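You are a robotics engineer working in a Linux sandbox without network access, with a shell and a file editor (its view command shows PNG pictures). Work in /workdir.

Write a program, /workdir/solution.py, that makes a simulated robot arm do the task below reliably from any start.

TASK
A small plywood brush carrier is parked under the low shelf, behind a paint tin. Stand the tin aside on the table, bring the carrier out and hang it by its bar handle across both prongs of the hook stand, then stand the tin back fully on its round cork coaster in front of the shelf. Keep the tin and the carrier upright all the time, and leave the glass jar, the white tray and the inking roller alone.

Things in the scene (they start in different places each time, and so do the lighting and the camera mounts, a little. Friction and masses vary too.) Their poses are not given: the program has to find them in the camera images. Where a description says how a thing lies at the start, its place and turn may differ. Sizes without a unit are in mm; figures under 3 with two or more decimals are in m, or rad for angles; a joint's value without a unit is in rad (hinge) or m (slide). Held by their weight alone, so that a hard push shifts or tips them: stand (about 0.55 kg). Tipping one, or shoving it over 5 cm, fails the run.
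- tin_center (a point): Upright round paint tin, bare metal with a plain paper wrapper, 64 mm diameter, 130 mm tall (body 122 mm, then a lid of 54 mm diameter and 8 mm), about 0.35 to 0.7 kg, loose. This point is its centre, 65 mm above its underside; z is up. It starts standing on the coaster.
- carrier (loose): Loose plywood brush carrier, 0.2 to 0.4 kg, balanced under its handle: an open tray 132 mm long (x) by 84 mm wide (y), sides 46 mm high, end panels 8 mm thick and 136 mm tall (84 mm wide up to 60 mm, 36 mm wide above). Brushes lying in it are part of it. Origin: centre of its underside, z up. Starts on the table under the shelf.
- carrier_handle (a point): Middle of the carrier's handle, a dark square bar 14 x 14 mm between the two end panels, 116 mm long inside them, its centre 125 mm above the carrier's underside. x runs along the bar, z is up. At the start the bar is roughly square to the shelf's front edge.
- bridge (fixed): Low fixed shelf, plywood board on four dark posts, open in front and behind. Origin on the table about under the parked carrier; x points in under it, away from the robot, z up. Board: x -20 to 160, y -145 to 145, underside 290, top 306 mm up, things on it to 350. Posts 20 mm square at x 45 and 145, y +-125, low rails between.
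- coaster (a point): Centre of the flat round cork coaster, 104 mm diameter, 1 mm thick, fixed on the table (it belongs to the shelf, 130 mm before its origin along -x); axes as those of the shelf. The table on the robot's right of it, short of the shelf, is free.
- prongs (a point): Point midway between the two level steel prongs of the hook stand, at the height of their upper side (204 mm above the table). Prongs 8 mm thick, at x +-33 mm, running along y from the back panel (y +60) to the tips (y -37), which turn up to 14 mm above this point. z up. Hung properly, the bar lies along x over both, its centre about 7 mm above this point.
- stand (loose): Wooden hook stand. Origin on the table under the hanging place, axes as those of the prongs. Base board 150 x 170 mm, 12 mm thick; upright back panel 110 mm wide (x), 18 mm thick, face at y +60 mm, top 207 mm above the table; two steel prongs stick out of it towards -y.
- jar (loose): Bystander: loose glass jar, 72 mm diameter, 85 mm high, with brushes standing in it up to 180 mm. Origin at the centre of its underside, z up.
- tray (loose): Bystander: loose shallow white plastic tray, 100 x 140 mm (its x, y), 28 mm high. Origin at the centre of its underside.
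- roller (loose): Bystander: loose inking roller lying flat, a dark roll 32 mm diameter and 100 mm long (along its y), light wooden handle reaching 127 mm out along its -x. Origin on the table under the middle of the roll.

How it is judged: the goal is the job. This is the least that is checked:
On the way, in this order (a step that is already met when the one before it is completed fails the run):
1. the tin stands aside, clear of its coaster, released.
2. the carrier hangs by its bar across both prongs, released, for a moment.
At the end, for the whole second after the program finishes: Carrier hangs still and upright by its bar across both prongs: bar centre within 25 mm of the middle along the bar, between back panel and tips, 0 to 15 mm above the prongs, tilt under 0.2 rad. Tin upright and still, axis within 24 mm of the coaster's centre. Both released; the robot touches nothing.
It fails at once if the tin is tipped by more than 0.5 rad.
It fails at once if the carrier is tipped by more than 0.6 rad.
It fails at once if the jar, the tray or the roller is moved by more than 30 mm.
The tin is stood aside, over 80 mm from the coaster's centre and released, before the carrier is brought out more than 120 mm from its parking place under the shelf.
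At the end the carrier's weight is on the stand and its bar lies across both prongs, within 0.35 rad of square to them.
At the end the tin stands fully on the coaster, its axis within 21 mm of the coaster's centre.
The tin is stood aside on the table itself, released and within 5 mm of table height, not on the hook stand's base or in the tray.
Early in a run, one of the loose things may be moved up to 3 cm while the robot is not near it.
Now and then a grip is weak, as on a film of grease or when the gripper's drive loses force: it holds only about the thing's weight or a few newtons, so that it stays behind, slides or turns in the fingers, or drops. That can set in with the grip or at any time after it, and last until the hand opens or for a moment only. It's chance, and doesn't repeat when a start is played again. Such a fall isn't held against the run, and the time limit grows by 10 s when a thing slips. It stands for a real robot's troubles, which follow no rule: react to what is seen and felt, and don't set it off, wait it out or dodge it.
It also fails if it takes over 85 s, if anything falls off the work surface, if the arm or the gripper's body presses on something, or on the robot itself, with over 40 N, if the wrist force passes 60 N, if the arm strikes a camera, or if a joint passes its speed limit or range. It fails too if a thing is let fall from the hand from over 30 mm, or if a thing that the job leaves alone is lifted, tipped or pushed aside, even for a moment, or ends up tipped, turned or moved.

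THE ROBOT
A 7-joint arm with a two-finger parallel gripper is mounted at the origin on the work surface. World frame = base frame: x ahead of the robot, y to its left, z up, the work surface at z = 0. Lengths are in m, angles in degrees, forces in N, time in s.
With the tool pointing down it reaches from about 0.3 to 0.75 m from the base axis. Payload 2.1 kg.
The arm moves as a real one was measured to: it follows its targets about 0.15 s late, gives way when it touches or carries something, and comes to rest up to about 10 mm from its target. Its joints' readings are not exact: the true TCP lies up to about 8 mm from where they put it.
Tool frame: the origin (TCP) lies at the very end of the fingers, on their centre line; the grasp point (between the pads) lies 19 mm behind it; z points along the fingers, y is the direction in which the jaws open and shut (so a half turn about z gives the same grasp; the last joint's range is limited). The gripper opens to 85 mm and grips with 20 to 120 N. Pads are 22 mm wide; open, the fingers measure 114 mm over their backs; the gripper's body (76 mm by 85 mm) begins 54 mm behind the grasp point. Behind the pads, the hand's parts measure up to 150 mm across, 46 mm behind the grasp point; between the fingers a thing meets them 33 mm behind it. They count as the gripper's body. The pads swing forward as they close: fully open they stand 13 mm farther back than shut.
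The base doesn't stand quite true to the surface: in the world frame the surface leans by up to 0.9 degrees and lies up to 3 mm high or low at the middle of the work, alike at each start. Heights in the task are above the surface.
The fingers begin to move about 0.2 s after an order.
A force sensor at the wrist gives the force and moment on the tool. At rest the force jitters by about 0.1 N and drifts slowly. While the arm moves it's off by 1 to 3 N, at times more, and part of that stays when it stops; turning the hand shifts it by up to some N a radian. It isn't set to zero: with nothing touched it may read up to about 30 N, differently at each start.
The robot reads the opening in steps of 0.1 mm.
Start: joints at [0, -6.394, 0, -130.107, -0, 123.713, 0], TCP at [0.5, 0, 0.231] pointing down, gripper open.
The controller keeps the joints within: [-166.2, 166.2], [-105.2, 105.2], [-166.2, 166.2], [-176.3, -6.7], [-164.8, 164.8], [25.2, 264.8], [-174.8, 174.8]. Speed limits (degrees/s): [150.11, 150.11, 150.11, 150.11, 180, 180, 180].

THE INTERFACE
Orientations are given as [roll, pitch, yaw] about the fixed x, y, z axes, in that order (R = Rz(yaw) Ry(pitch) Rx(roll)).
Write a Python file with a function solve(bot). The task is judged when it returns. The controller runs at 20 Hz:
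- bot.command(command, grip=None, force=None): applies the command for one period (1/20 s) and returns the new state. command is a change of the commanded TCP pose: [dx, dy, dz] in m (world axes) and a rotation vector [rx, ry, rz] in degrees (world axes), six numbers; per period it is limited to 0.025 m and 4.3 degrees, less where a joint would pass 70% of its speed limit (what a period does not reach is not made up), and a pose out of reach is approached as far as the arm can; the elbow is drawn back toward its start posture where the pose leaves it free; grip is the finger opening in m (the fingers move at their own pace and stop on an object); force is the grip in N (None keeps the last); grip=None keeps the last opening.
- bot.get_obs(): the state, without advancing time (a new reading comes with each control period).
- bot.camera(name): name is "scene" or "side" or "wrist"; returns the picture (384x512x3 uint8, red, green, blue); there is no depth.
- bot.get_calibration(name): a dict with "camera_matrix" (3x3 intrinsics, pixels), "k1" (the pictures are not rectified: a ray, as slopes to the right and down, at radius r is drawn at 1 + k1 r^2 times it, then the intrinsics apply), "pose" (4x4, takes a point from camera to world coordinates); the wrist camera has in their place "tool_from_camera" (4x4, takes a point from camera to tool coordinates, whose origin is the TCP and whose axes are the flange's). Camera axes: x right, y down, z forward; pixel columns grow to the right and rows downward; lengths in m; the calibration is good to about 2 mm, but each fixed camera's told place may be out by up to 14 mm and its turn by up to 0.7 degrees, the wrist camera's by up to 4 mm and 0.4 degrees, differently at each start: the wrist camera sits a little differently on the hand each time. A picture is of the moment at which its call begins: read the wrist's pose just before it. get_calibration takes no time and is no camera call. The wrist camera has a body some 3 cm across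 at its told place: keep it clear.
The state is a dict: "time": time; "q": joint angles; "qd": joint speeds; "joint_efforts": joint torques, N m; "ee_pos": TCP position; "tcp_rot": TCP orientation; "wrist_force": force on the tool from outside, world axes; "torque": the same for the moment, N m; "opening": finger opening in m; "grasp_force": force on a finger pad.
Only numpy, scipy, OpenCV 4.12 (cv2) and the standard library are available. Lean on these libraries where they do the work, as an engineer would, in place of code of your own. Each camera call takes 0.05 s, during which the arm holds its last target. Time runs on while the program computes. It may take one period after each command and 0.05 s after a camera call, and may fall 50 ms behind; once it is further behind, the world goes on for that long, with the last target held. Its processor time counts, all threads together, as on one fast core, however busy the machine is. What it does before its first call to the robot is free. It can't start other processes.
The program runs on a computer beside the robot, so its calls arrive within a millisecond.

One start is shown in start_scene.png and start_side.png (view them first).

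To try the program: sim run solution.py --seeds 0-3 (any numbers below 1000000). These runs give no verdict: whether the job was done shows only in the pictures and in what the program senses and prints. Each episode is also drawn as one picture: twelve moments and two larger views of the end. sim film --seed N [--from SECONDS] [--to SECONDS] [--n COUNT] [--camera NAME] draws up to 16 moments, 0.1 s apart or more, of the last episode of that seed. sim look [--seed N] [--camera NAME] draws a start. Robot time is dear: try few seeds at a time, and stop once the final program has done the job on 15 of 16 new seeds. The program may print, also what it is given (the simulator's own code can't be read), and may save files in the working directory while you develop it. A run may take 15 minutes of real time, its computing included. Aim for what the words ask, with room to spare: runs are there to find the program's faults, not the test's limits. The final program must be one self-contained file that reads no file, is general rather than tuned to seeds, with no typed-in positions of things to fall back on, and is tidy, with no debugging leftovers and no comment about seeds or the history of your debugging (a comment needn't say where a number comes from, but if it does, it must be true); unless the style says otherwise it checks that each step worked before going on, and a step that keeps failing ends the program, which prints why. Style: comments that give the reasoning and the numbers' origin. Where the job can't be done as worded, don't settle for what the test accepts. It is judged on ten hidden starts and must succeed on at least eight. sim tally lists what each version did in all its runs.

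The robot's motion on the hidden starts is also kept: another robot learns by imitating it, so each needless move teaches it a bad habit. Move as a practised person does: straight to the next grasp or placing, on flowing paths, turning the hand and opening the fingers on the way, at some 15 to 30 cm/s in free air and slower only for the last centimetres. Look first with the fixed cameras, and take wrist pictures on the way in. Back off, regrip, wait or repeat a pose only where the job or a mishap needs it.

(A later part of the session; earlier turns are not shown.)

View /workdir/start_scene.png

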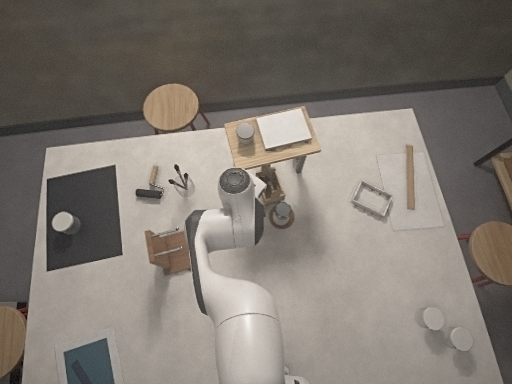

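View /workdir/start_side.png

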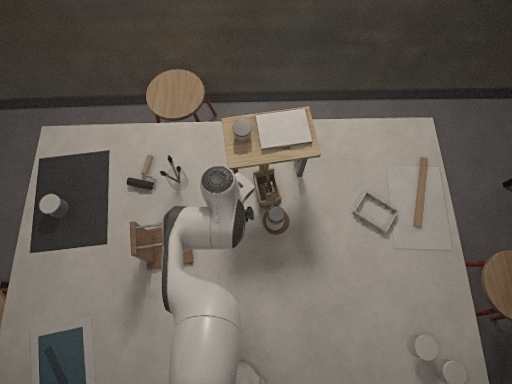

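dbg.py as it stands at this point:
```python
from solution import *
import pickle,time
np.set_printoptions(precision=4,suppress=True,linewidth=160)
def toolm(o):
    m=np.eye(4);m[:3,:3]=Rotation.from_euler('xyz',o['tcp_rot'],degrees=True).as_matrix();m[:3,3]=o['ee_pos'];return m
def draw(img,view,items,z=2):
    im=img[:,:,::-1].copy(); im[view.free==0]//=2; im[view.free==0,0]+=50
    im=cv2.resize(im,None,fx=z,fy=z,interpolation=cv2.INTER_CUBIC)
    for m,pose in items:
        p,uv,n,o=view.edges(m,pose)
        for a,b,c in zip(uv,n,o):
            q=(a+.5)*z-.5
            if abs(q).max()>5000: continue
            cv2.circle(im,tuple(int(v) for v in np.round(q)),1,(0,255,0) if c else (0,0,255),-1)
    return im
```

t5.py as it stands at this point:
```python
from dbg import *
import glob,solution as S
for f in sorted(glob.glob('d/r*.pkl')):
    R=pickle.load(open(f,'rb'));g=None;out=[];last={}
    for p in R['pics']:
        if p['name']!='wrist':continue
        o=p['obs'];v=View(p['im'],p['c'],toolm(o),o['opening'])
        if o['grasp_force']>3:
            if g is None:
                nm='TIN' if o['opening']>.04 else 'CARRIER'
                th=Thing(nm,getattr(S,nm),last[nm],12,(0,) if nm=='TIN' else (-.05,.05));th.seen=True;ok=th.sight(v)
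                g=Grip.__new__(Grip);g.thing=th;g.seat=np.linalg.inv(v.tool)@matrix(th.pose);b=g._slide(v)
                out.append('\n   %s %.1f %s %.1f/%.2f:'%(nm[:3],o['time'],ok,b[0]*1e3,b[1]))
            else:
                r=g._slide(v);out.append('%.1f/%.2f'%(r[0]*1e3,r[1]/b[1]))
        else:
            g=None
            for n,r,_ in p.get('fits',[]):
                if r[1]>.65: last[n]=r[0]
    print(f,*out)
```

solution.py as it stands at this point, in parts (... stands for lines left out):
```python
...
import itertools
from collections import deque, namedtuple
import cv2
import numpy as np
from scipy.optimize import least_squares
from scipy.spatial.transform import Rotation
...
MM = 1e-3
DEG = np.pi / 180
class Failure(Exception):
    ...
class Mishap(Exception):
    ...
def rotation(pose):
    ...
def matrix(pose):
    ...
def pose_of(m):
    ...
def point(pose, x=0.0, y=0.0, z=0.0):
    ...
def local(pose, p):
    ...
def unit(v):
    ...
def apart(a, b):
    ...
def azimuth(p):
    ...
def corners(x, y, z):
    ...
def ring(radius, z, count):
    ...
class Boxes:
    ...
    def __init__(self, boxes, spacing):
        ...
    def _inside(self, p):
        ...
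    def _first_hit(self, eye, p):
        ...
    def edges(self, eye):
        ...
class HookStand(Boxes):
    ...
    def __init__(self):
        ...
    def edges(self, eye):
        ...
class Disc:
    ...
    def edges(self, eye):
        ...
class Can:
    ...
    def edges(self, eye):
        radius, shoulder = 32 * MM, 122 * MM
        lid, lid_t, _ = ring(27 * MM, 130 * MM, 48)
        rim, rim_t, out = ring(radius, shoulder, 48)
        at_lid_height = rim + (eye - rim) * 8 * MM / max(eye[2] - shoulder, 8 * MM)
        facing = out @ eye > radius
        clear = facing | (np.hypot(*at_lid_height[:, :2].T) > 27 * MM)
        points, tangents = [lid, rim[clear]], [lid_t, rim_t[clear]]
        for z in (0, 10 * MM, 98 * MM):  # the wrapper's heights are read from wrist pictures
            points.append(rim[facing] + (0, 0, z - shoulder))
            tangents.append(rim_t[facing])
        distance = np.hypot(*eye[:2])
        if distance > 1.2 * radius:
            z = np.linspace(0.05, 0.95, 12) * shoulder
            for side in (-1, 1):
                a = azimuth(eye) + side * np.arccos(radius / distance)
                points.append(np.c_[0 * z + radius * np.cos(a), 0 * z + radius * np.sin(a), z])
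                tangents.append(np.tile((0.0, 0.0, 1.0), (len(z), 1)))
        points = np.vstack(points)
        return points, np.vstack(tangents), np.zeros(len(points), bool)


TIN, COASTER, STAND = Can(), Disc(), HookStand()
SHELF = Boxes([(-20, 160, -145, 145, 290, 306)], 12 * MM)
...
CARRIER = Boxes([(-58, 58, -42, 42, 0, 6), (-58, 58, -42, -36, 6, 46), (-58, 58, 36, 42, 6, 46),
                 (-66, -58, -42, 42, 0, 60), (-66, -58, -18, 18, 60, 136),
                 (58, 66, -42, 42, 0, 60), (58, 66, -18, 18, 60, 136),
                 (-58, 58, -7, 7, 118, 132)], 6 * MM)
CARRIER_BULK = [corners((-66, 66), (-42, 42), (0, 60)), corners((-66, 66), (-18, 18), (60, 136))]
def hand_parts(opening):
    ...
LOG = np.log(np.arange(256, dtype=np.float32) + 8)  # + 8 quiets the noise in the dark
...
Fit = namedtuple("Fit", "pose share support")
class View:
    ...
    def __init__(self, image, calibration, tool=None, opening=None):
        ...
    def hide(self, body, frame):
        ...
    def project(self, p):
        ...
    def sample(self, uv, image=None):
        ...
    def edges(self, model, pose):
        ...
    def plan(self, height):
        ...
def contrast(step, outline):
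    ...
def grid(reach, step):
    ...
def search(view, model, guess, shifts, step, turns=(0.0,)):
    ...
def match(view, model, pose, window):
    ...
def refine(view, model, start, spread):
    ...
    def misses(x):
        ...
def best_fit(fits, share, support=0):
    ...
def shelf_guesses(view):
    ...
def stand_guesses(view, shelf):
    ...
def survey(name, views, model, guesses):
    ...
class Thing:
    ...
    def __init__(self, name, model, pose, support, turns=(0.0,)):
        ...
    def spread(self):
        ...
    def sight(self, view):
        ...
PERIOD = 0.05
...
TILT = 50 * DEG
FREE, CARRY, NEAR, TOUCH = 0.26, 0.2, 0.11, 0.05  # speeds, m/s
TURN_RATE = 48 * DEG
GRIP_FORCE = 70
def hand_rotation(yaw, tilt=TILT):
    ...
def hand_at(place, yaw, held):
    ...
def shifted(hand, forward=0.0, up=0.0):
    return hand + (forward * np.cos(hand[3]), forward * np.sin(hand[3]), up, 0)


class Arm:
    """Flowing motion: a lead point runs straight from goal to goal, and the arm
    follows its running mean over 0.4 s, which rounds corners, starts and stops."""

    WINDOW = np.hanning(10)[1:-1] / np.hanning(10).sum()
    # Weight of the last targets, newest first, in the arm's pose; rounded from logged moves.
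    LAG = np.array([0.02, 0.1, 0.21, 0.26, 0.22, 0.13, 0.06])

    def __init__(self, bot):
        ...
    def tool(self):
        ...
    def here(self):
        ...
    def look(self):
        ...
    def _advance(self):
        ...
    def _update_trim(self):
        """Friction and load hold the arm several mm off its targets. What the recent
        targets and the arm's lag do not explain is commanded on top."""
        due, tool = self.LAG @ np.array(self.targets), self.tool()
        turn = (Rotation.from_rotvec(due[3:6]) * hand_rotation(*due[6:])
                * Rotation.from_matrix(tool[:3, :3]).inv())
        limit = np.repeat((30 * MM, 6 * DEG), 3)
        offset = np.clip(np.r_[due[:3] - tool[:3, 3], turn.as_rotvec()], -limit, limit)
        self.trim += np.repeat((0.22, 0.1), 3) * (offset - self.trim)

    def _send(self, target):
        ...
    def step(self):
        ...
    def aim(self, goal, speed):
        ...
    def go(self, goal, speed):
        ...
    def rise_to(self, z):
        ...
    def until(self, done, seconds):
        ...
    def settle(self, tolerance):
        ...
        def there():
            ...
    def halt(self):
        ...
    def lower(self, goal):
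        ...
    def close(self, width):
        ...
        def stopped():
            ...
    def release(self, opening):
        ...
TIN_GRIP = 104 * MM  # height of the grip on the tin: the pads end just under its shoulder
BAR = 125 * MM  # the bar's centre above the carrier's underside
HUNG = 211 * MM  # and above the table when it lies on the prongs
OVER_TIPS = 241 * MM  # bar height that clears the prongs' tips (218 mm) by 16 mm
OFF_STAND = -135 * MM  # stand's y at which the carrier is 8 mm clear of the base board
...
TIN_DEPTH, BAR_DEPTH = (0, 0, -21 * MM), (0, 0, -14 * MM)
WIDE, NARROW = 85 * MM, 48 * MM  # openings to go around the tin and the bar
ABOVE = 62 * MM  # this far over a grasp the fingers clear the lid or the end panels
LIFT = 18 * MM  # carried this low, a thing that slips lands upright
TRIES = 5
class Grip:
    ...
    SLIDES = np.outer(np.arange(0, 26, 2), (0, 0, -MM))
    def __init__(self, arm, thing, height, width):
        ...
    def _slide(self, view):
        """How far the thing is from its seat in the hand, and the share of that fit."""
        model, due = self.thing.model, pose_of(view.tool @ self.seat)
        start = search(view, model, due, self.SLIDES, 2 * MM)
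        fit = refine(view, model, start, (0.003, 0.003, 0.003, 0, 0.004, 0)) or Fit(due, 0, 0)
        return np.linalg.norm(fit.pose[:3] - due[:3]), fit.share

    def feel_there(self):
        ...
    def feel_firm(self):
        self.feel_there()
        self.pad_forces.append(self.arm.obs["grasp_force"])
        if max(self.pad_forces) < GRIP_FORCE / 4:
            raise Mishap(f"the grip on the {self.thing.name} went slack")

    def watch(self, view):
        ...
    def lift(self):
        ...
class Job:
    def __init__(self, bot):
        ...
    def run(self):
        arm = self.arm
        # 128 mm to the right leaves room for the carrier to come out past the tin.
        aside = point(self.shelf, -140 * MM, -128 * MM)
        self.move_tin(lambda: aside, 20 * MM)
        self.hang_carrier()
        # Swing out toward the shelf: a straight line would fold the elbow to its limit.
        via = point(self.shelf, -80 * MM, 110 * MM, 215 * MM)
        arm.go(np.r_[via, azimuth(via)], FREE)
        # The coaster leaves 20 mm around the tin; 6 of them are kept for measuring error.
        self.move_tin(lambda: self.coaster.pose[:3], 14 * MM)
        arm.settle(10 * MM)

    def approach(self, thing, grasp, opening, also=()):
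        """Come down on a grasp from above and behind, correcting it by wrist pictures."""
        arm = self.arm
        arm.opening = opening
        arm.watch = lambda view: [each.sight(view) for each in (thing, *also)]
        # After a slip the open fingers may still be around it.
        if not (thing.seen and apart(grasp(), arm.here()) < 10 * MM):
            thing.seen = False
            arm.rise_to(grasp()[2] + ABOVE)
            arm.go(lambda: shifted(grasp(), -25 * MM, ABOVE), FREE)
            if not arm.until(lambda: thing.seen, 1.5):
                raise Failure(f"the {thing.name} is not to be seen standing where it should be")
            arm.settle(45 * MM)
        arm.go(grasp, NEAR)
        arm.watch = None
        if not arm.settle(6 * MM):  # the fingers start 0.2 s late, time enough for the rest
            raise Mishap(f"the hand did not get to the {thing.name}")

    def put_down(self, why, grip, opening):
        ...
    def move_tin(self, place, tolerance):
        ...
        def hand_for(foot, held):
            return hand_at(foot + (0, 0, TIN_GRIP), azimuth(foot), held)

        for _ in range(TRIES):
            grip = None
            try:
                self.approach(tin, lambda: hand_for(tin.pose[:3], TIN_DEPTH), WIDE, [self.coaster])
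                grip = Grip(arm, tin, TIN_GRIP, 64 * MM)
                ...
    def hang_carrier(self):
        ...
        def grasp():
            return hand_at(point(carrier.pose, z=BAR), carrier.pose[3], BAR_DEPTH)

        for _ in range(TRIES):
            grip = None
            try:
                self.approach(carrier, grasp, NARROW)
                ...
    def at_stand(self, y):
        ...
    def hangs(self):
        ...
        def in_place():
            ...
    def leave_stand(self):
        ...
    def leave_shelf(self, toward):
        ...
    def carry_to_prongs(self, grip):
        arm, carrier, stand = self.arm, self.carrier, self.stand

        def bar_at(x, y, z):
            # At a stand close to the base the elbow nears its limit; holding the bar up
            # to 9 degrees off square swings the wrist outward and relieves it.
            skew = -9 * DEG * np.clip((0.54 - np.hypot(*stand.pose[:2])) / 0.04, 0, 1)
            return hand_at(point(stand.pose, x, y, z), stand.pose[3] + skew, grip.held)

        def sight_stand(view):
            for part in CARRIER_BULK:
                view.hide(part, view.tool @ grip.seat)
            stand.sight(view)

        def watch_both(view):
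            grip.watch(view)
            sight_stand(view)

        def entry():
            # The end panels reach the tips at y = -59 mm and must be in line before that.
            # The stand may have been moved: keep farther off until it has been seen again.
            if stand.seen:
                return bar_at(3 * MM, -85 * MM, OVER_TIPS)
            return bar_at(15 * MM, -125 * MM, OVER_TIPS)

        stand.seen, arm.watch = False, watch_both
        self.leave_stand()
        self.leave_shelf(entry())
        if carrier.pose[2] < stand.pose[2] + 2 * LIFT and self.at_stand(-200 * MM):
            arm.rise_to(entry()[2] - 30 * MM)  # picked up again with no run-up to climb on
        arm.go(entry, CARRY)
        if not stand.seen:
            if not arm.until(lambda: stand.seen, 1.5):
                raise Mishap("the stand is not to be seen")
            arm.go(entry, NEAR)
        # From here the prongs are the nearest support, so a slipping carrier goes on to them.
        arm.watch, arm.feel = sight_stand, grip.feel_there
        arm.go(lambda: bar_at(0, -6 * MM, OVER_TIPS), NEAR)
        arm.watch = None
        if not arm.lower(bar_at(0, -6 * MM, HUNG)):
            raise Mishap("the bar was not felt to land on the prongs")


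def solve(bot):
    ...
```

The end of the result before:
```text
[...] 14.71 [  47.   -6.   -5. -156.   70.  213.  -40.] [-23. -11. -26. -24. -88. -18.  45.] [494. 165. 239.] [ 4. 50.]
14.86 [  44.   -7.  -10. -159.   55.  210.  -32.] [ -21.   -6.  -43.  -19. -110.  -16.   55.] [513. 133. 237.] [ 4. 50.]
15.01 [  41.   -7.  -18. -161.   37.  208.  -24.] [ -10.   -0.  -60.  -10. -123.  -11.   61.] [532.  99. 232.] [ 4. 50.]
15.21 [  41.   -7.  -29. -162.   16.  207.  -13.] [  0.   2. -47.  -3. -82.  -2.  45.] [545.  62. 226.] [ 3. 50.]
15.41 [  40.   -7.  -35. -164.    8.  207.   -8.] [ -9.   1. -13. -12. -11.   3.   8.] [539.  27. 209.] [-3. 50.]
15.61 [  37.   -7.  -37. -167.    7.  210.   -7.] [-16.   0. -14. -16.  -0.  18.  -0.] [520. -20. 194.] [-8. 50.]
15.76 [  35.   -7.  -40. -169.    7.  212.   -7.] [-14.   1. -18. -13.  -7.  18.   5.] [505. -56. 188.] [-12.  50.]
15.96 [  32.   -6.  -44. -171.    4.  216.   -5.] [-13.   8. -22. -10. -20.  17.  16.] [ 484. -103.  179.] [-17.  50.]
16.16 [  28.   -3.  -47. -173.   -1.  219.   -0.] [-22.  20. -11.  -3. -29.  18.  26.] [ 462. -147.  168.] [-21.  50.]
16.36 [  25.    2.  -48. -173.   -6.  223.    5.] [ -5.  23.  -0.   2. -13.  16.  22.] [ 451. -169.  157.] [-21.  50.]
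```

```bash
cd /workdir; cat > t6.py <<'E'
from dbg import *
import glob
ims=[]
for f,ts in (('1197258',(16.76,17.51,17.91)),('1212099',(3.1,3.7,4.2))):
  R=pickle.load(open('d/r%s.pkl'%f,'rb'))
  for t in ts:
    p=min(R['pics'],key=lambda p:abs(p['obs']['time']-t))
    v=View(p['im'],p['c'],toolm(p['obs']),p['obs']['opening'])
    r=max([r for n,r,_ in p['fits'] if n=='TIN'],key=lambda r:r[1])
    ims.append(draw(p['im'],v,[(TIN,r[0])],3)[:930,350:950])
cv2.imwrite('d/a.png',np.vstack([np.hstack(ims[:3]),np.hstack(ims[3:])]))
A=[];B=[];n=12
for f in glob.glob('d/r*.pkl'):
    L=pickle.load(open(f,'rb'))['log'];t=np.array([o['time'] for o in L]);tt=np.arange(t[0],t[-1],.05)
    cyl=lambda P:np.c_[np.hypot(P[:,0],P[:,1]),.55*np.arctan2(P[:,1],P[:,0]),P[:,2]]
    S=cyl(np.array([o['sent'] for o in L])[np.searchsorted(t,tt+.01)-1]);M=cyl(np.array([np.interp(tt,t,m) for m in np.array([o['ee_pos'] for o in L]).T]).T)
    dS=np.diff(S,axis=0)
    for i in range(50,len(S)):
        A.append(dS[i-n:i][::-1].T.ravel());B.append(np.r_[M[i]-S[i]])
A=np.array(A);B=np.array(B)
for ax in range(3):
    for cols in (np.arange(n)+ax*n,np.arange(3*n)):
        X=np.c_[A[:,cols],np.ones(len(A))];w=np.linalg.solve(X.T@X+1e-3*np.eye(X.shape[1]),X.T@B[:,ax]);print(ax,'rms %.1f'%(1e3*np.std(X@w-B[:,ax])));print((-w[:-1]).reshape(-1,n).round(2),-w[:-1].reshape(-1,n).sum(1))
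E
python3 t6.py
```

View /workdir/d/a.png

```text
0 rms 5.5
[[ 0.97  0.98  0.91  0.73  0.49  0.24  0.   -0.01 -0.06  0.05  0.22  0.31]] [4.8234]
0 rms 4.0
[[ 0.99  0.92  0.76  0.58  0.36  0.16 -0.   -0.01 -0.06  0.01  0.15  0.21]
 [ 0.12  0.12  0.03 -0.02  0.02 -0.01  0.02  0.    0.02 -0.01 -0.06 -0.06]
 [ 0.07 -0.01 -0.15 -0.23 -0.25 -0.26 -0.19 -0.15 -0.09 -0.12 -0.22 -0.24]] [ 4.068   0.1737 -1.8321]
1 rms 3.4
[[ 0.92  0.85  0.72  0.45  0.15 -0.04 -0.16 -0.17 -0.16 -0.07  0.03  0.07]] [2.5837]
1 rms 3.4
[[ 0.01  0.01  0.   -0.    0.01  0.01  0.02  0.02  0.03  0.02 -0.   -0.01]
 [ 0.91  0.85  0.72  0.45  0.14 -0.05 -0.15 -0.16 -0.15 -0.07  0.01  0.05]
 [ 0.05  0.04  0.02  0.01  0.   -0.   -0.01 -0.01 -0.03 -0.01  0.07  0.09]] [0.1152 2.5515 0.2154]
2 rms 5.1
[[ 1.04  0.97  0.84  0.64  0.41  0.15 -0.04 -0.11 -0.16 -0.04  0.13  0.22]] [4.0387]
2 rms 4.6
[[-0.18 -0.14 -0.04 -0.06 -0.15 -0.18 -0.21 -0.19 -0.1  -0.03 -0.   -0.01]
 [-0.02  0.    0.04  0.06  0.03  0.02 -0.03 -0.01 -0.03  0.    0.05  0.08]
 [ 0.92  0.87  0.81  0.64  0.4   0.12 -0.08 -0.16 -0.21 -0.11  0.07  0.17]] [-1.2754  0.1862  3.4523]
```

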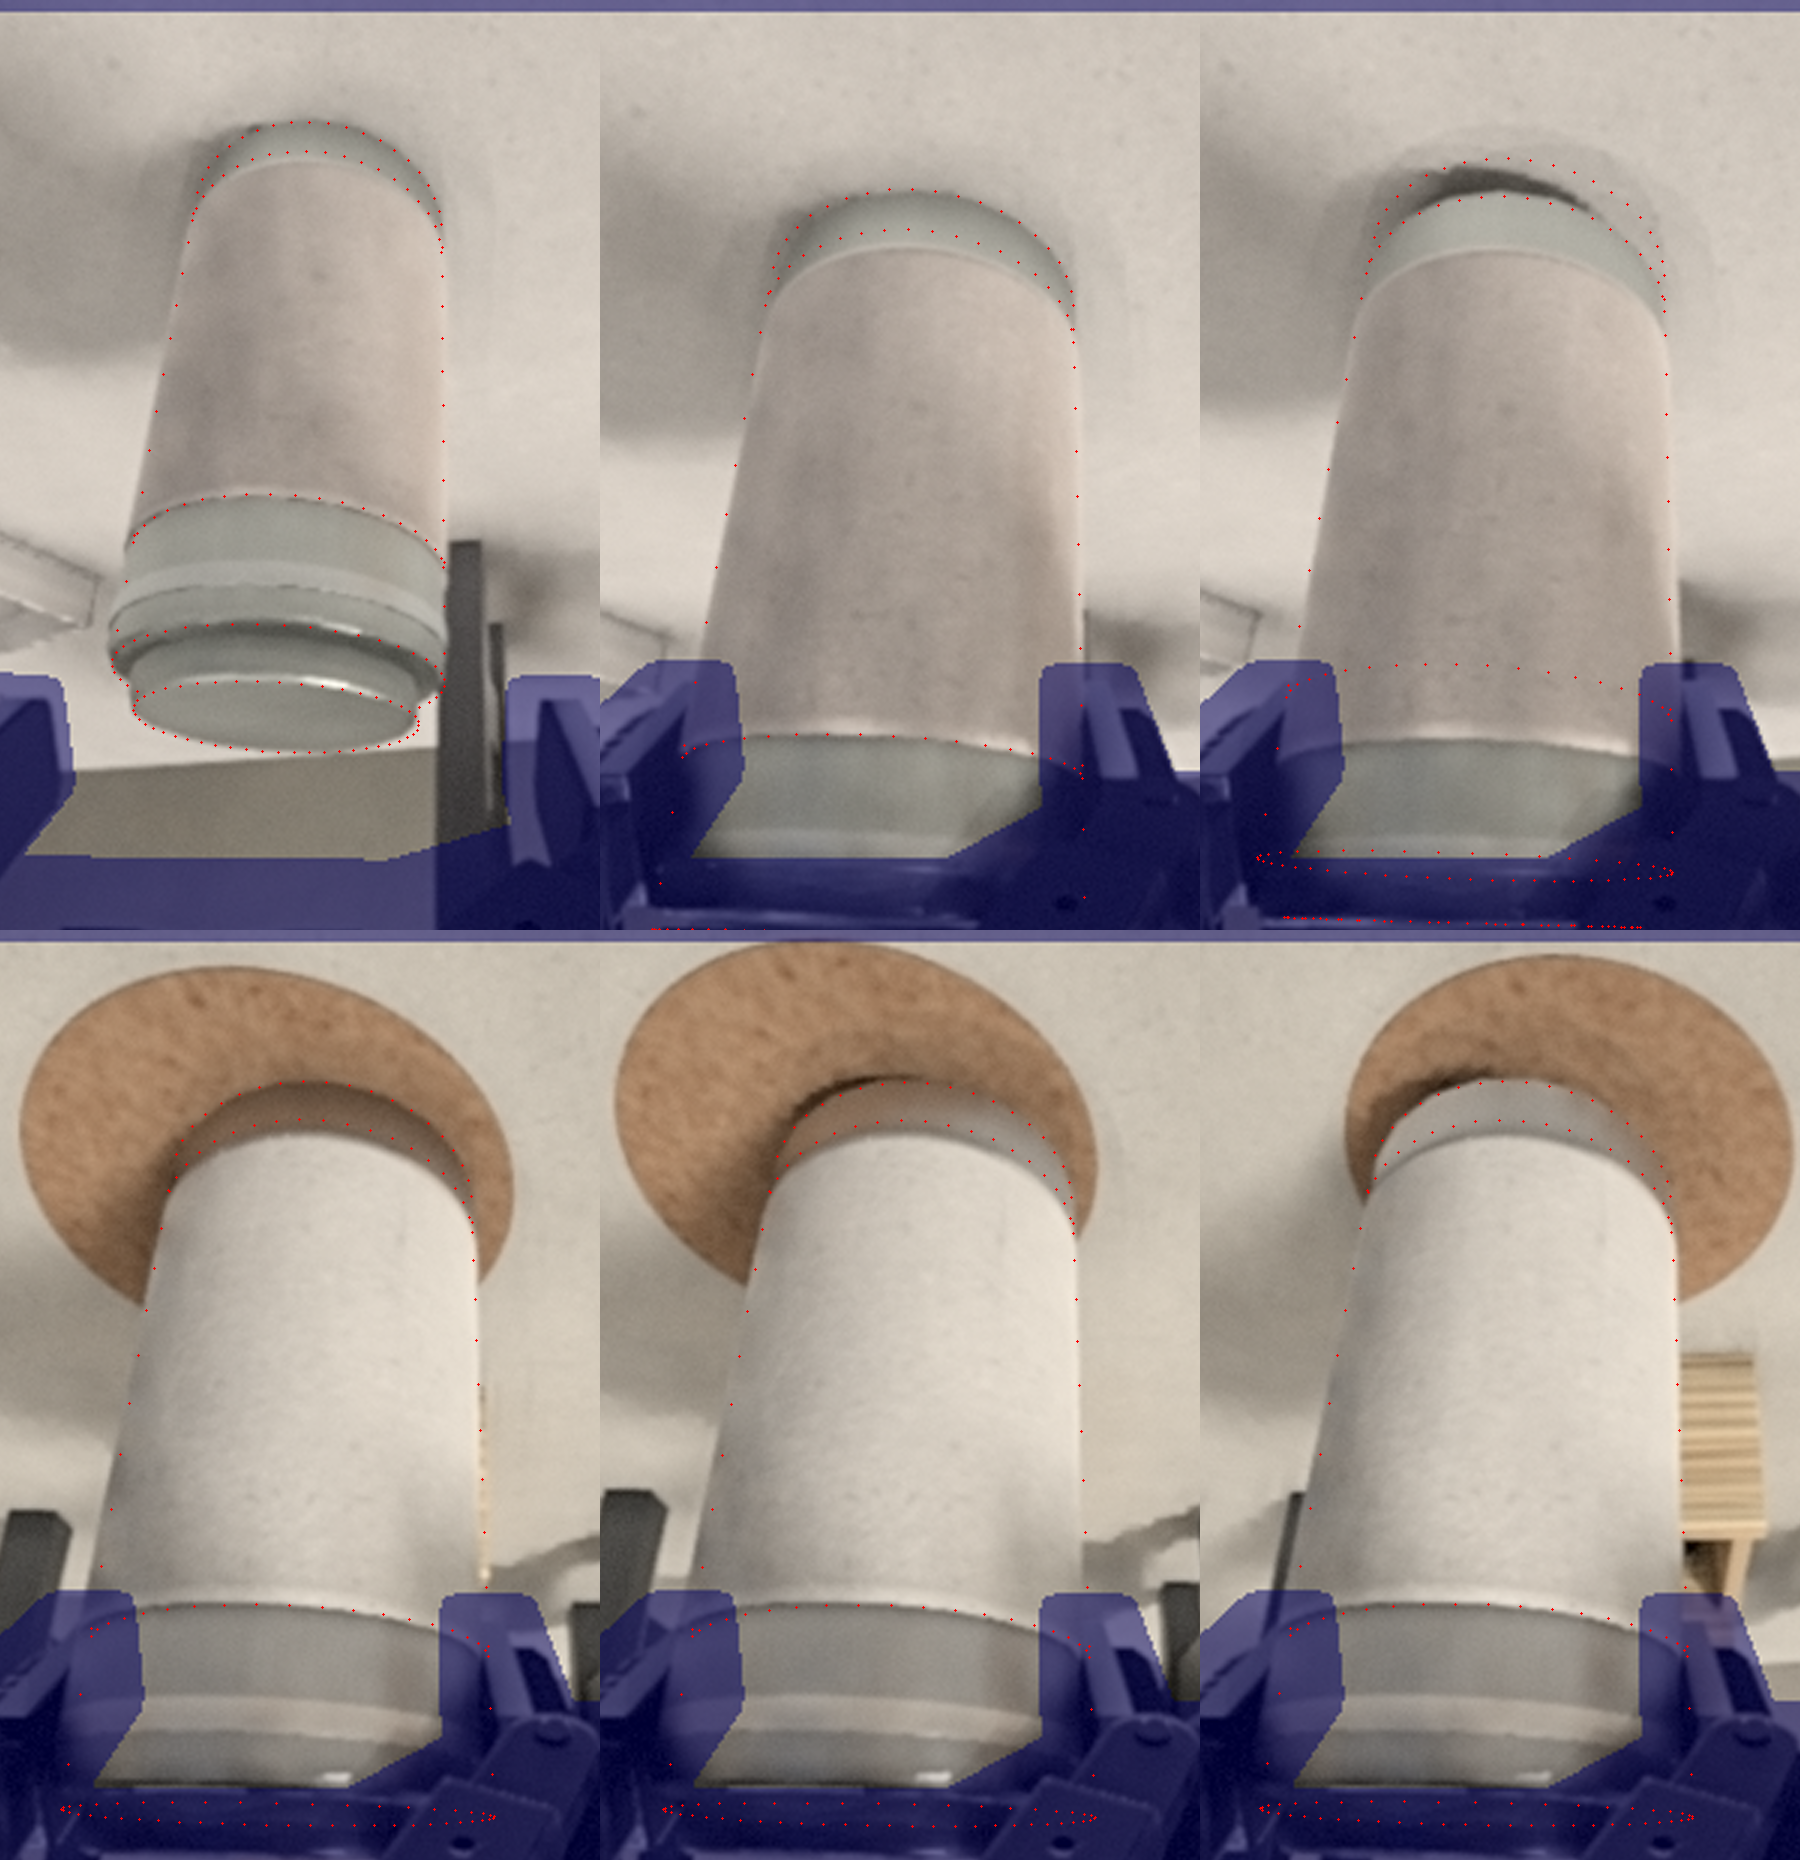

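```bash
cd /workdir; cat > t7.py <<'E'
from dbg import *
import glob,solution as S
src=open('solution.py').read()
D=[]
for f in sorted(glob.glob('d/r*.pkl')):
    R=pickle.load(open(f,'rb'))
    for p in R['pics'][::3]:
        r=[r for n,r,_ in p.get('fits',[]) if n=='TIN' and r[1]>.55 and r[2]>15]
        if r and p['obs']['time']>1.3: D.append((View(p['im'],p['c'],toolm(p['obs']),p['obs']['opening']),max(r,key=lambda r:r[1])[0]))
print(len(D))
for lo in (12,13,14,15):
  for hi in (98,99,100,101):
    g={};exec(src.replace("(0, 10 * MM, 98 * MM)","(0, %g * MM, %g * MM)"%(lo,hi)),g)
    r=[refine(v,g['TIN'],p,(.02,.02,.005,0,.004,.004)) for v,p in D]
    print(lo,hi,np.mean([x.share for x in r]).round(3),np.percentile([x.share for x in r],10).round(2),end=' | ')
  print()
E
python3 t7.py
```

```text
72
12 98 0.872 0.8 | 12 99 0.869 0.78 | 12 100 0.848 0.78 | 12 101 0.811 0.74 | 
13 98 0.876 0.82 | 13 99 0.883 0.81 | 13 100 0.871 0.79 | 13 101 0.838 0.75 | 
14 98 0.862 0.8 | 14 99 0.879 0.82 | 14 100 0.878 0.81 | 14 101 0.85 0.78 | 
15 98 0.814 0.72 | 15 99 0.837 0.76 | 15 100 0.847 0.76 | 15 101 0.824 0.75 |
```

```bash
cd /workdir; python3 - <<'E'
s=open('solution.py').read()
def rep(a,b):
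    global s
    assert a in s,a
    s=s.replace(a,b)
rep("(0, 10 * MM, 98 * MM):  # the wrapper's heights are read from wrist pictures","(0, 13.5 * MM, 99 * MM):  # the wrapper's heights are fitted to wrist pictures")
rep('''        start = search(view, model, due, self.SLIDES, 2 * MM)
        fit = refine(view, model, start, (0.003, 0.003, 0.003, 0, 0.004, 0)) or Fit(due, 0, 0)
''','''        starts = [due, search(view, model, due, self.SLIDES, 2 * MM)]
        if starts[1][2] > due[2] - 3 * MM:
            del starts[1]
        fits = [refine(view, model, start, (0.003, 0.003, 0.003, 0, 0.004, 0)) for start in starts]
        fit = best_fit(fits, 0) or Fit(due, 0, 0)
''')
rep('''    LAG = np.array([0.02, 0.1, 0.21, 0.26, 0.22, 0.13, 0.06])
''','''    # It follows faster sideways (y) than in reach and height.
    SLOW = (0.0, 0.05, 0.13, 0.21, 0.23, 0.23, 0.15)
    FAST = (0.06, 0.1, 0.2, 0.3, 0.26, 0.08, 0.0)
    LAG = np.array([SLOW, FAST, SLOW] + [FAST] * 5).T
''')
rep("self.LAG @ np.array(self.targets)","(self.LAG * np.array(self.targets)).sum(0)")
rep("np.repeat((0.22, 0.1), 3)","np.repeat((0.18, 0.1), 3)")
rep("GRIP_FORCE / 4:","0.6 * GRIP_FORCE:")
rep('''    def approach(self, thing, grasp, opening, also=()):
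        """Come down on a grasp from above and behind, correcting it by wrist pictures."""''','''    def approach(self, thing, grasp, opening, behind=0.0, also=()):
        """Come down on a grasp from above, correcting it by wrist pictures."""''')
rep("shifted(grasp(), -25 * MM, ABOVE)","shifted(grasp(), -behind, ABOVE)")
rep('''                self.approach(tin, lambda: hand_for(tin.pose[:3], TIN_DEPTH), WIDE, [self.coaster])''','''                self.approach(tin, lambda: hand_for(tin.pose[:3], TIN_DEPTH), WIDE,
                              also=[self.coaster])''')
rep("self.approach(carrier, grasp, NARROW)","self.approach(carrier, grasp, NARROW, behind=25 * MM)")
rep("-140 * MM, -128 * MM","-130 * MM, -128 * MM")
open('solution.py','w').write(s)
E
python3 t5.py | cut -c1-150 | grep -E "r1167458|r1197258|r1212099|r1167885" -A5; cat solution.py wrap.py > dev.py; sim run dev.py --seeds 6,7,9,14 | grep -v drawn
```

```text
d/r1167458.pkl 
   TIN 3.0 True 0.1/0.81: 0.3/0.84 0.3/0.95 0.4/0.91 0.5/0.88 0.4/0.89 0.4/0.88 
   CAR 8.2 True 1.3/0.74: 7.4/1.06 
   CAR 11.5 True 0.8/0.72: 7.7/0.94 
   CAR 14.7 True 0.5/0.72: 0.8/1.09 1.1/1.02 0.7/1.12 0.8/1.04 1.0/1.01 2.0/1.01 0.9/1.00 1.0/1.02 1.2/0.94 0.9/0.92 0.9/0.96 1.0/0.97 0.7/0.88 0.8/0.
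   TIN 23.9 True 0.1/0.78: 0.1/1.09 0.1/1.02 0.1/0.89 0.1/0.98 0.3/1.15 0.3/1.13 0.1/1.09
d/r1167885.pkl 
   TIN 3.0 True 0.2/0.96: 0.3/0.98 
   TIN 6.0 True 0.7/0.91: 0.7/0.95 
   TIN 8.3 True 0.5/0.94: 3.2/0.88 
   TIN 11.3 True 1.0/0.95: 11.3/0.85 
   TIN 14.5 True 0.2/0.90: 0.7/1.05
--
d/r1197258.pkl 
   TIN 3.0 True 0.1/0.91: 3.2/0.88 3.4/0.91 3.5/0.97 3.6/0.80 
   CAR 8.4 True 0.0/0.84: 0.1/1.03 0.1/1.05 0.4/1.04 0.2/1.00 0.5/0.96 0.6/1.07 0.8/1.07 0.9/1.11 0.7/1.10 0.9/1.07 0.9/1.05 0.9/0.96 0.8/0.92 
   TIN 17.5 True 0.7/0.67: 1.8/1.21 
   TIN 20.5 True 0.2/0.71: 0.7/0.99 0.7/0.94 0.8/0.94 0.5/0.95
d/r1200163.pkl 
--
d/r1212099.pkl 
   TIN 3.1 True 0.5/0.84: 0.5/1.02 0.1/1.05 0.2/0.91 0.5/0.86 
   CAR 8.5 True 0.1/0.91: 9.4/0.99 
   CAR 11.2 True 0.1/0.93: 0.4/0.99 0.5/0.99 0.4/0.97 0.5/0.94 0.6/0.93 0.6/0.96 0.6/1.01 0.5/1.01 0.6/1.01 0.8/0.97 0.4/0.95 0.4/0.93 0.5/0.87 
   TIN 20.6 True 0.4/0.85: 0.6/0.97 0.7/0.97 0.7/0.93 0.6/0.91
seed 6: ran (23.83 s, 0.33 s of it while the program computed)
  peaks (forces smoothed over 0.04 s; joint_speed as a share of its limit): {'wrist_N': 5.69, 'joint_speed': 0.59}
  printed:
    tin off 4.8; hang True [  4.  -8. 210.] yaw -2 r 0.582
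    tin off 2.8; rec 1203518 q4min -164.8 q3 69 q5 88 qdmax 100
    slide max 1.0 share min 0.83
seed 7: ran (24.19 s, 0.44 s of it while the program computed)
  peaks (forces smoothed over 0.04 s; joint_speed as a share of its limit): {'wrist_N': 6.29, 'joint_speed': 0.6}
  printed:
    tin off 2.0; hang True [  2.  -8. 214.] yaw -9 r 0.509
    tin off 4.5; rec 1167885 q4min -161.7 q3 30 q5 98 qdmax 105
    slide max 2.5 share min 0.90
seed 9: ran (24.12 s, 0.32 s of it while the program computed)
  peaks (forces smoothed over 0.04 s; joint_speed as a share of its limit): {'wrist_N': 6.24, 'joint_speed': 0.6}
  printed:
    tin off 3.8; hang True [  7.  -7. 209.] yaw -1 r 0.560
    tin off 2.1; rec 1181184 q4min -167.5 q3 88 q5 44 qdmax 101
    slide max 2.5 share min 0.90
seed 14: ran (22.58 s, 0.38 s of it while the program computed)
  peaks (forces smoothed over 0.04 s; joint_speed as a share of its limit): {'wrist_N': 5.27, 'joint_speed': 0.59}
  printed:
    tin off 4.0; hang True [  4.  -7. 210.] yaw -1 r 0.558
    tin off 2.3; rec 1186505 q4min -166.2 q3 88 q5 63 qdmax 101
    slide max 1.2 share min 0.90
4 run
```

```bash
cd /workdir; cat > plot.py <<'E'
from dbg import *
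import sys
rows=[]
for k in sys.argv[1:]:
    L=pickle.load(open('d/r%s.pkl'%k,'rb'))['log'];t=np.array([o['time'] for o in L]);P=np.array([o['ee_pos'] for o in L])
    v=np.linalg.norm(np.diff(P,axis=0),axis=1)/np.diff(t)
    im=np.full((400,1900,3),255,np.uint8);sx=1200/max(t[-1],25)
    for y in(.1,.2,.3): cv2.line(im,(0,int(390-y*1100)),(1200,int(390-y*1100)),(220,220,220))
    for s in range(int(t[-1])+1): cv2.putText(im,str(s),(int(s*sx),398),0,.35,0)
    pl=lambda x,y,c:cv2.polylines(im,[np.int32(np.c_[x,y])],False,c,1,cv2.LINE_AA)
    pl(t[1:]*sx,390-v*1100,(0,0,255));pl(t*sx,390-P[:,2]*1100,(255,0,0));pl(t*sx,390-np.array([o['opening'] for o in L])*600,(0,160,0))
    pl(1570-P[:,1]*850,200-(P[:,0]-.48)*850,0);pl(1570-P[:,1]*850,470-P[:,2]*850,(255,0,0));rows.append(im)
cv2.imwrite('d/b.png',np.vstack(rows))
E
python3 plot.py 1203518 1167885 1181184 1186505; sim film --seed 14 --from 7 --to 15 --n 12 --camera side
```

View /workdir/d/b.png

```text
picture: /workdir/pics/part_0_14.png
```

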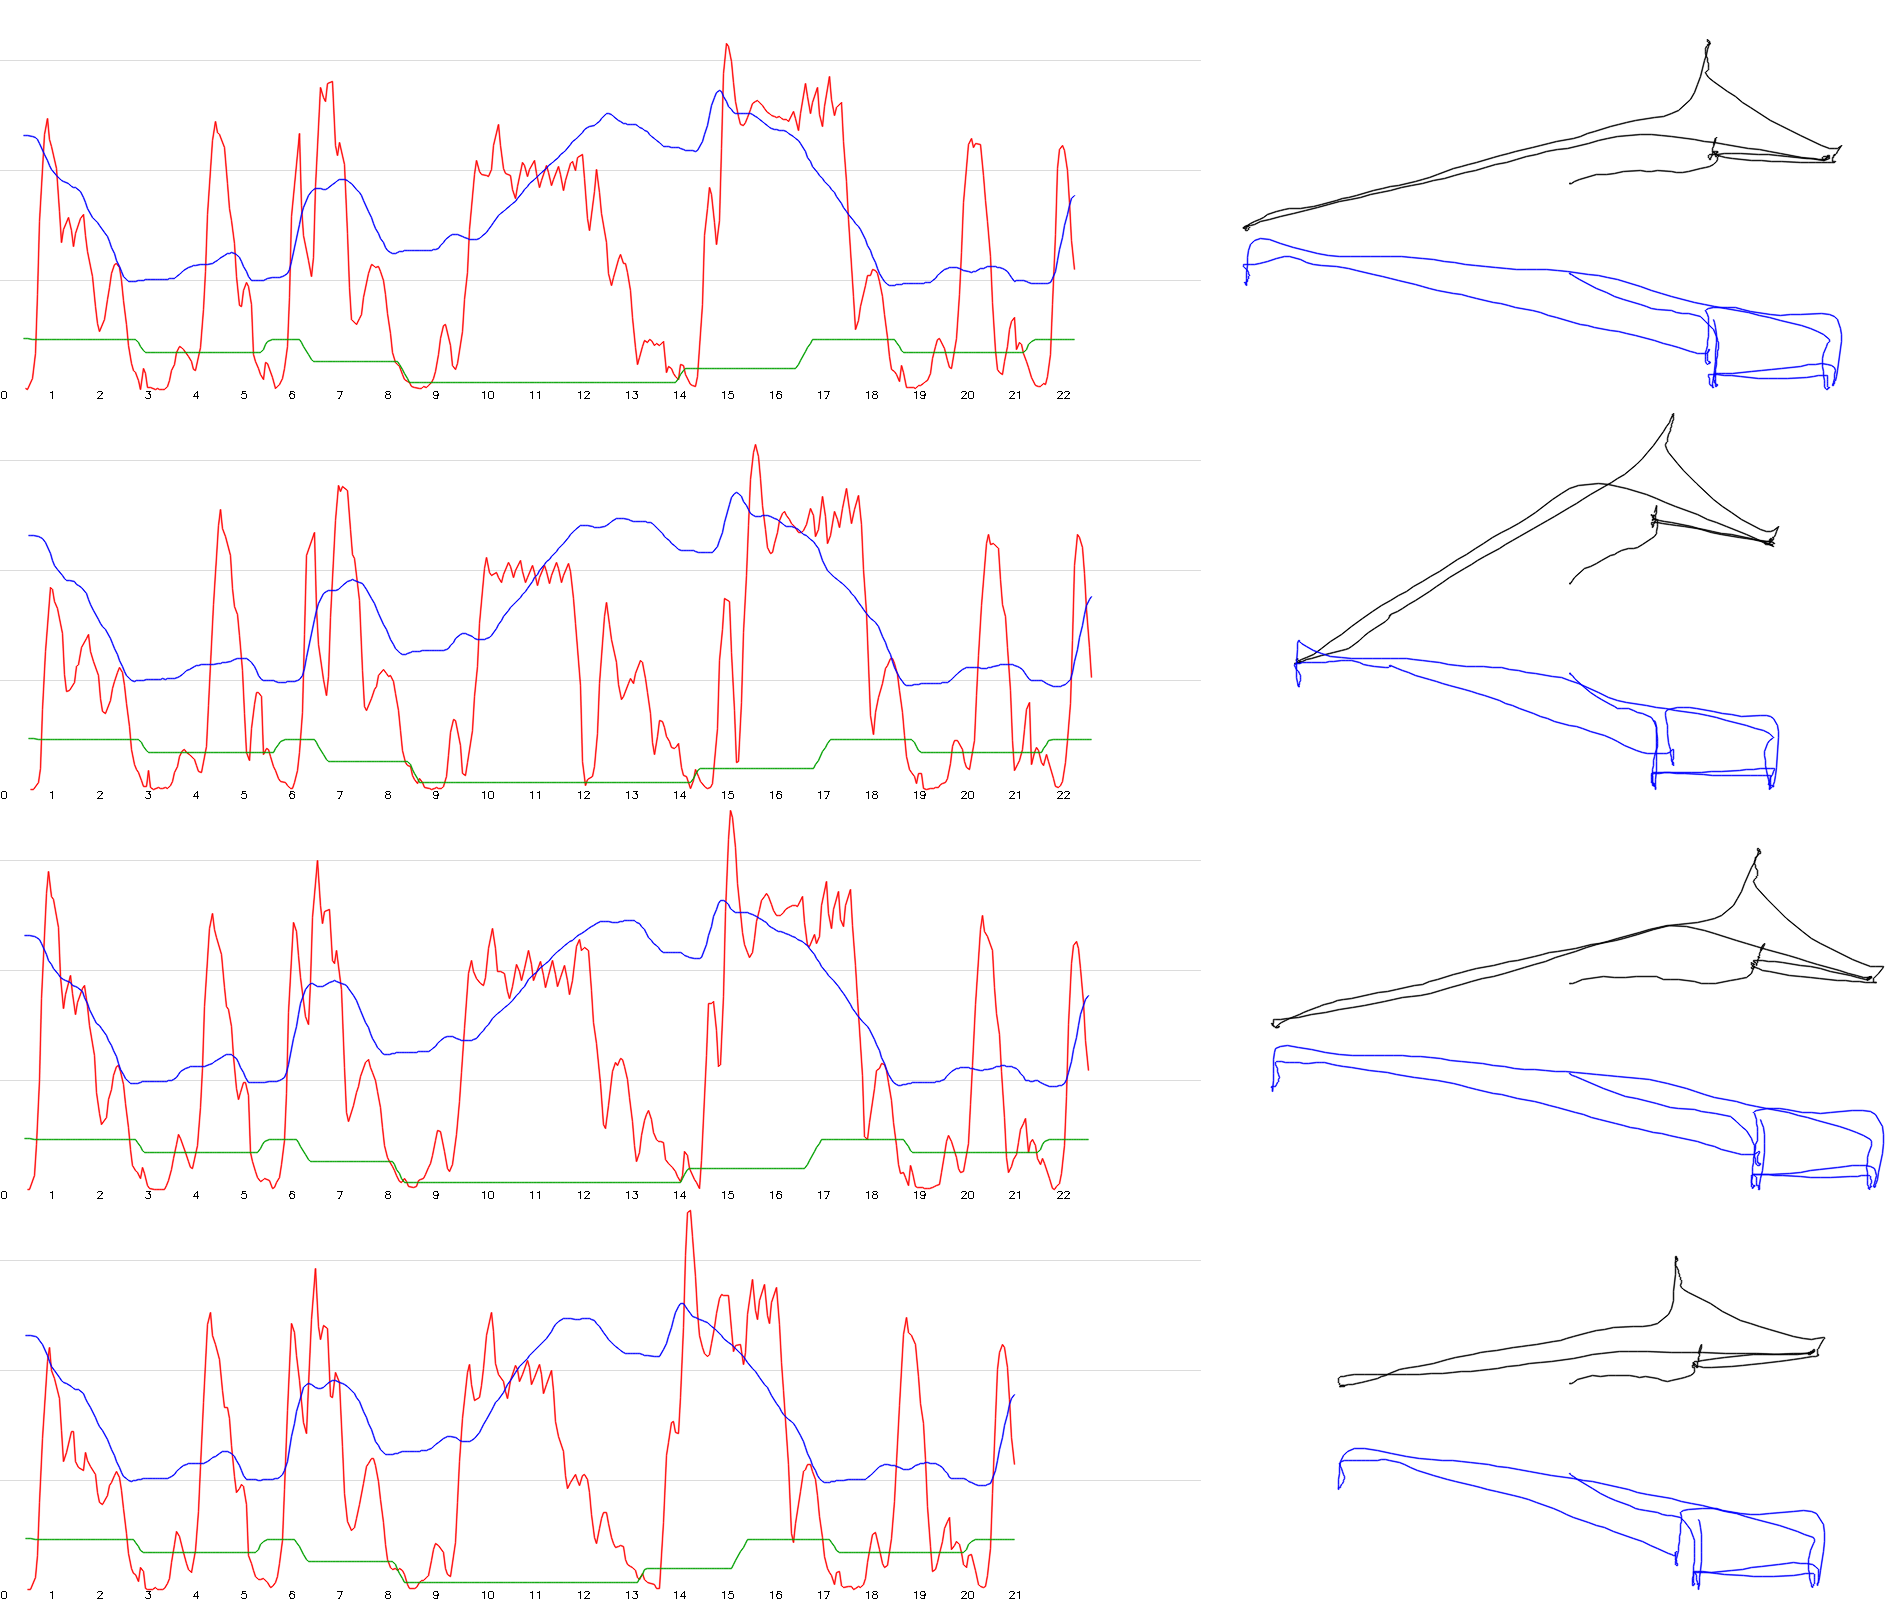

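```bash
cd /workdir; python3 - <<'E'
s=open('solution.py').read()
def rep(a,b):
    global s
    assert a in s,a
    s=s.replace(a,b)
rep('''        arm.opening = opening
        arm.watch = lambda view: [each''','''
        def shape_hand():  # on the way, once the fingers are clear of what they last held
            if arm.obs["ee_pos"][2] > grasp()[2] + ABOVE / 2:
                arm.opening = opening

        arm.feel = shape_hand
        arm.watch = lambda view: [each''')
rep('''        arm.go(grasp, NEAR)
        arm.watch = None
''','''        arm.go(grasp, NEAR)
        arm.watch = arm.feel = None
''')
rep("15 * MM, -125 * MM, OVER_TIPS","12 * MM, -112 * MM, OVER_TIPS")
rep('''        arm.go(entry, CARRY)
''','''        arm.aim(entry, CARRY)
        arm.until(lambda: apart(arm.here(), entry()) < 50 * MM, 6.0)
        arm.go(entry, NEAR)
''')
open('solution.py','w').write(s)
E
mk(){ cat solution.py wrap.py > $1; cat >> $1 <<E

_F={}
def _once(k,cond,t,dur):
    if k not in _F and cond: _F[k]=t; print('inject',k,round(t,1))
    return k in _F and t<_F[k]+dur
_ji=Job.__init__; _J=[]
def _j(s,b): _ji(s,b); _J.append(s)
Job.__init__=_j
def FAULT(o,g):
    if not _J: return g
    j=_J[0];t=o['time'];tin=o['grasp_force']>50 and o['opening']>.05;car=o['grasp_force']>50 and o['opening']<.02
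    sy=local(j.stand.pose,o['ee_pos'])[1]; cd=apart(o['ee_pos'],j.coaster.pose)
$2
    return g
E
}
mk fa.py "    if _once('tin',tin and cd>.05,t,.15): return .072
    if _once('car',car and o['ee_pos'][2]>.175,t,.15): return .024"
mk fb.py "    if _once('car',car and sy>-.165,t,.15): return .024"
mk fc.py "    if _once('car',car and sy>-.19,t,.15): Grip.pad_forces=None; _A[0].watch=lambda v:(_ for _ in ()).throw(Mishap('fake'))
    if _once('tin',tin and t>15 and cd<.08,t,.15): return .072"
sim run fa.py --seeds 1 | grep -v "^1 run"; sim run fb.py --seeds 2| grep -v "^1 run"; sim run fc.py --seeds 3| grep -v "^1 run"
```

```text
seed 1: ran (24.62 s, 0.42 s of it while the program computed)
  peaks (forces smoothed over 0.04 s; joint_speed as a share of its limit): {'wrist_N': 7.34, 'joint_speed': 0.66}
  printed:
    inject tin 4.4
    Mishap at 4.7 s: the tin slid out of the fingers
    tin off 19.4; inject car 9.5
    Mishap at 9.8 s: the carrier slid out of the fingers
    hang True [  3.  -7. 211.] yaw -0 r 0.585
    tin off 5.2; rec 1165804 q4min -162.0 q3 36 q5 85 qdmax 115
    slide max 4.1 share min 0.62
seed 1 drawn, picture: /workdir/pics/film_36_1.png
seed 2: ran (18.16 s, 1.91 s of it while the program computed)
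  peaks (forces smoothed over 0.04 s; joint_speed as a share of its limit): {'wrist_N': 5.18, 'joint_speed': 0.59}
  printed:
    tin off 4.8; inject car 11.8
    Mishap at 12.1 s: the carrier slid out of the fingers
    Stopped: the carrier is not to be seen standing where it should be
    rec 1190120 q4min -161.2 q3 14 q5 66 qdmax 98
    slide max 1.6 share min 0.81
seed 2 drawn, picture: /workdir/pics/film_37_2.png
seed 3: ran (23.27 s, 3.07 s of it while the program computed)
  peaks (forces smoothed over 0.04 s; joint_speed as a share of its limit): {'wrist_N': 6.6, 'joint_speed': 0.59}
  printed:
    tin off 2.1; inject car 11.6
    Mishap at 11.6 s: fake
    Mishap at 15.8 s: the carrier slipped in the fingers
    Stopped: the carrier is not to be seen standing where it should be
    rec 1191785 q4min -160.8 q3 27 q5 46 qdmax 101
    slide max 7.1 share min 1.00
seed 3 drawn, picture: /workdir/pics/film_38_3.png
```

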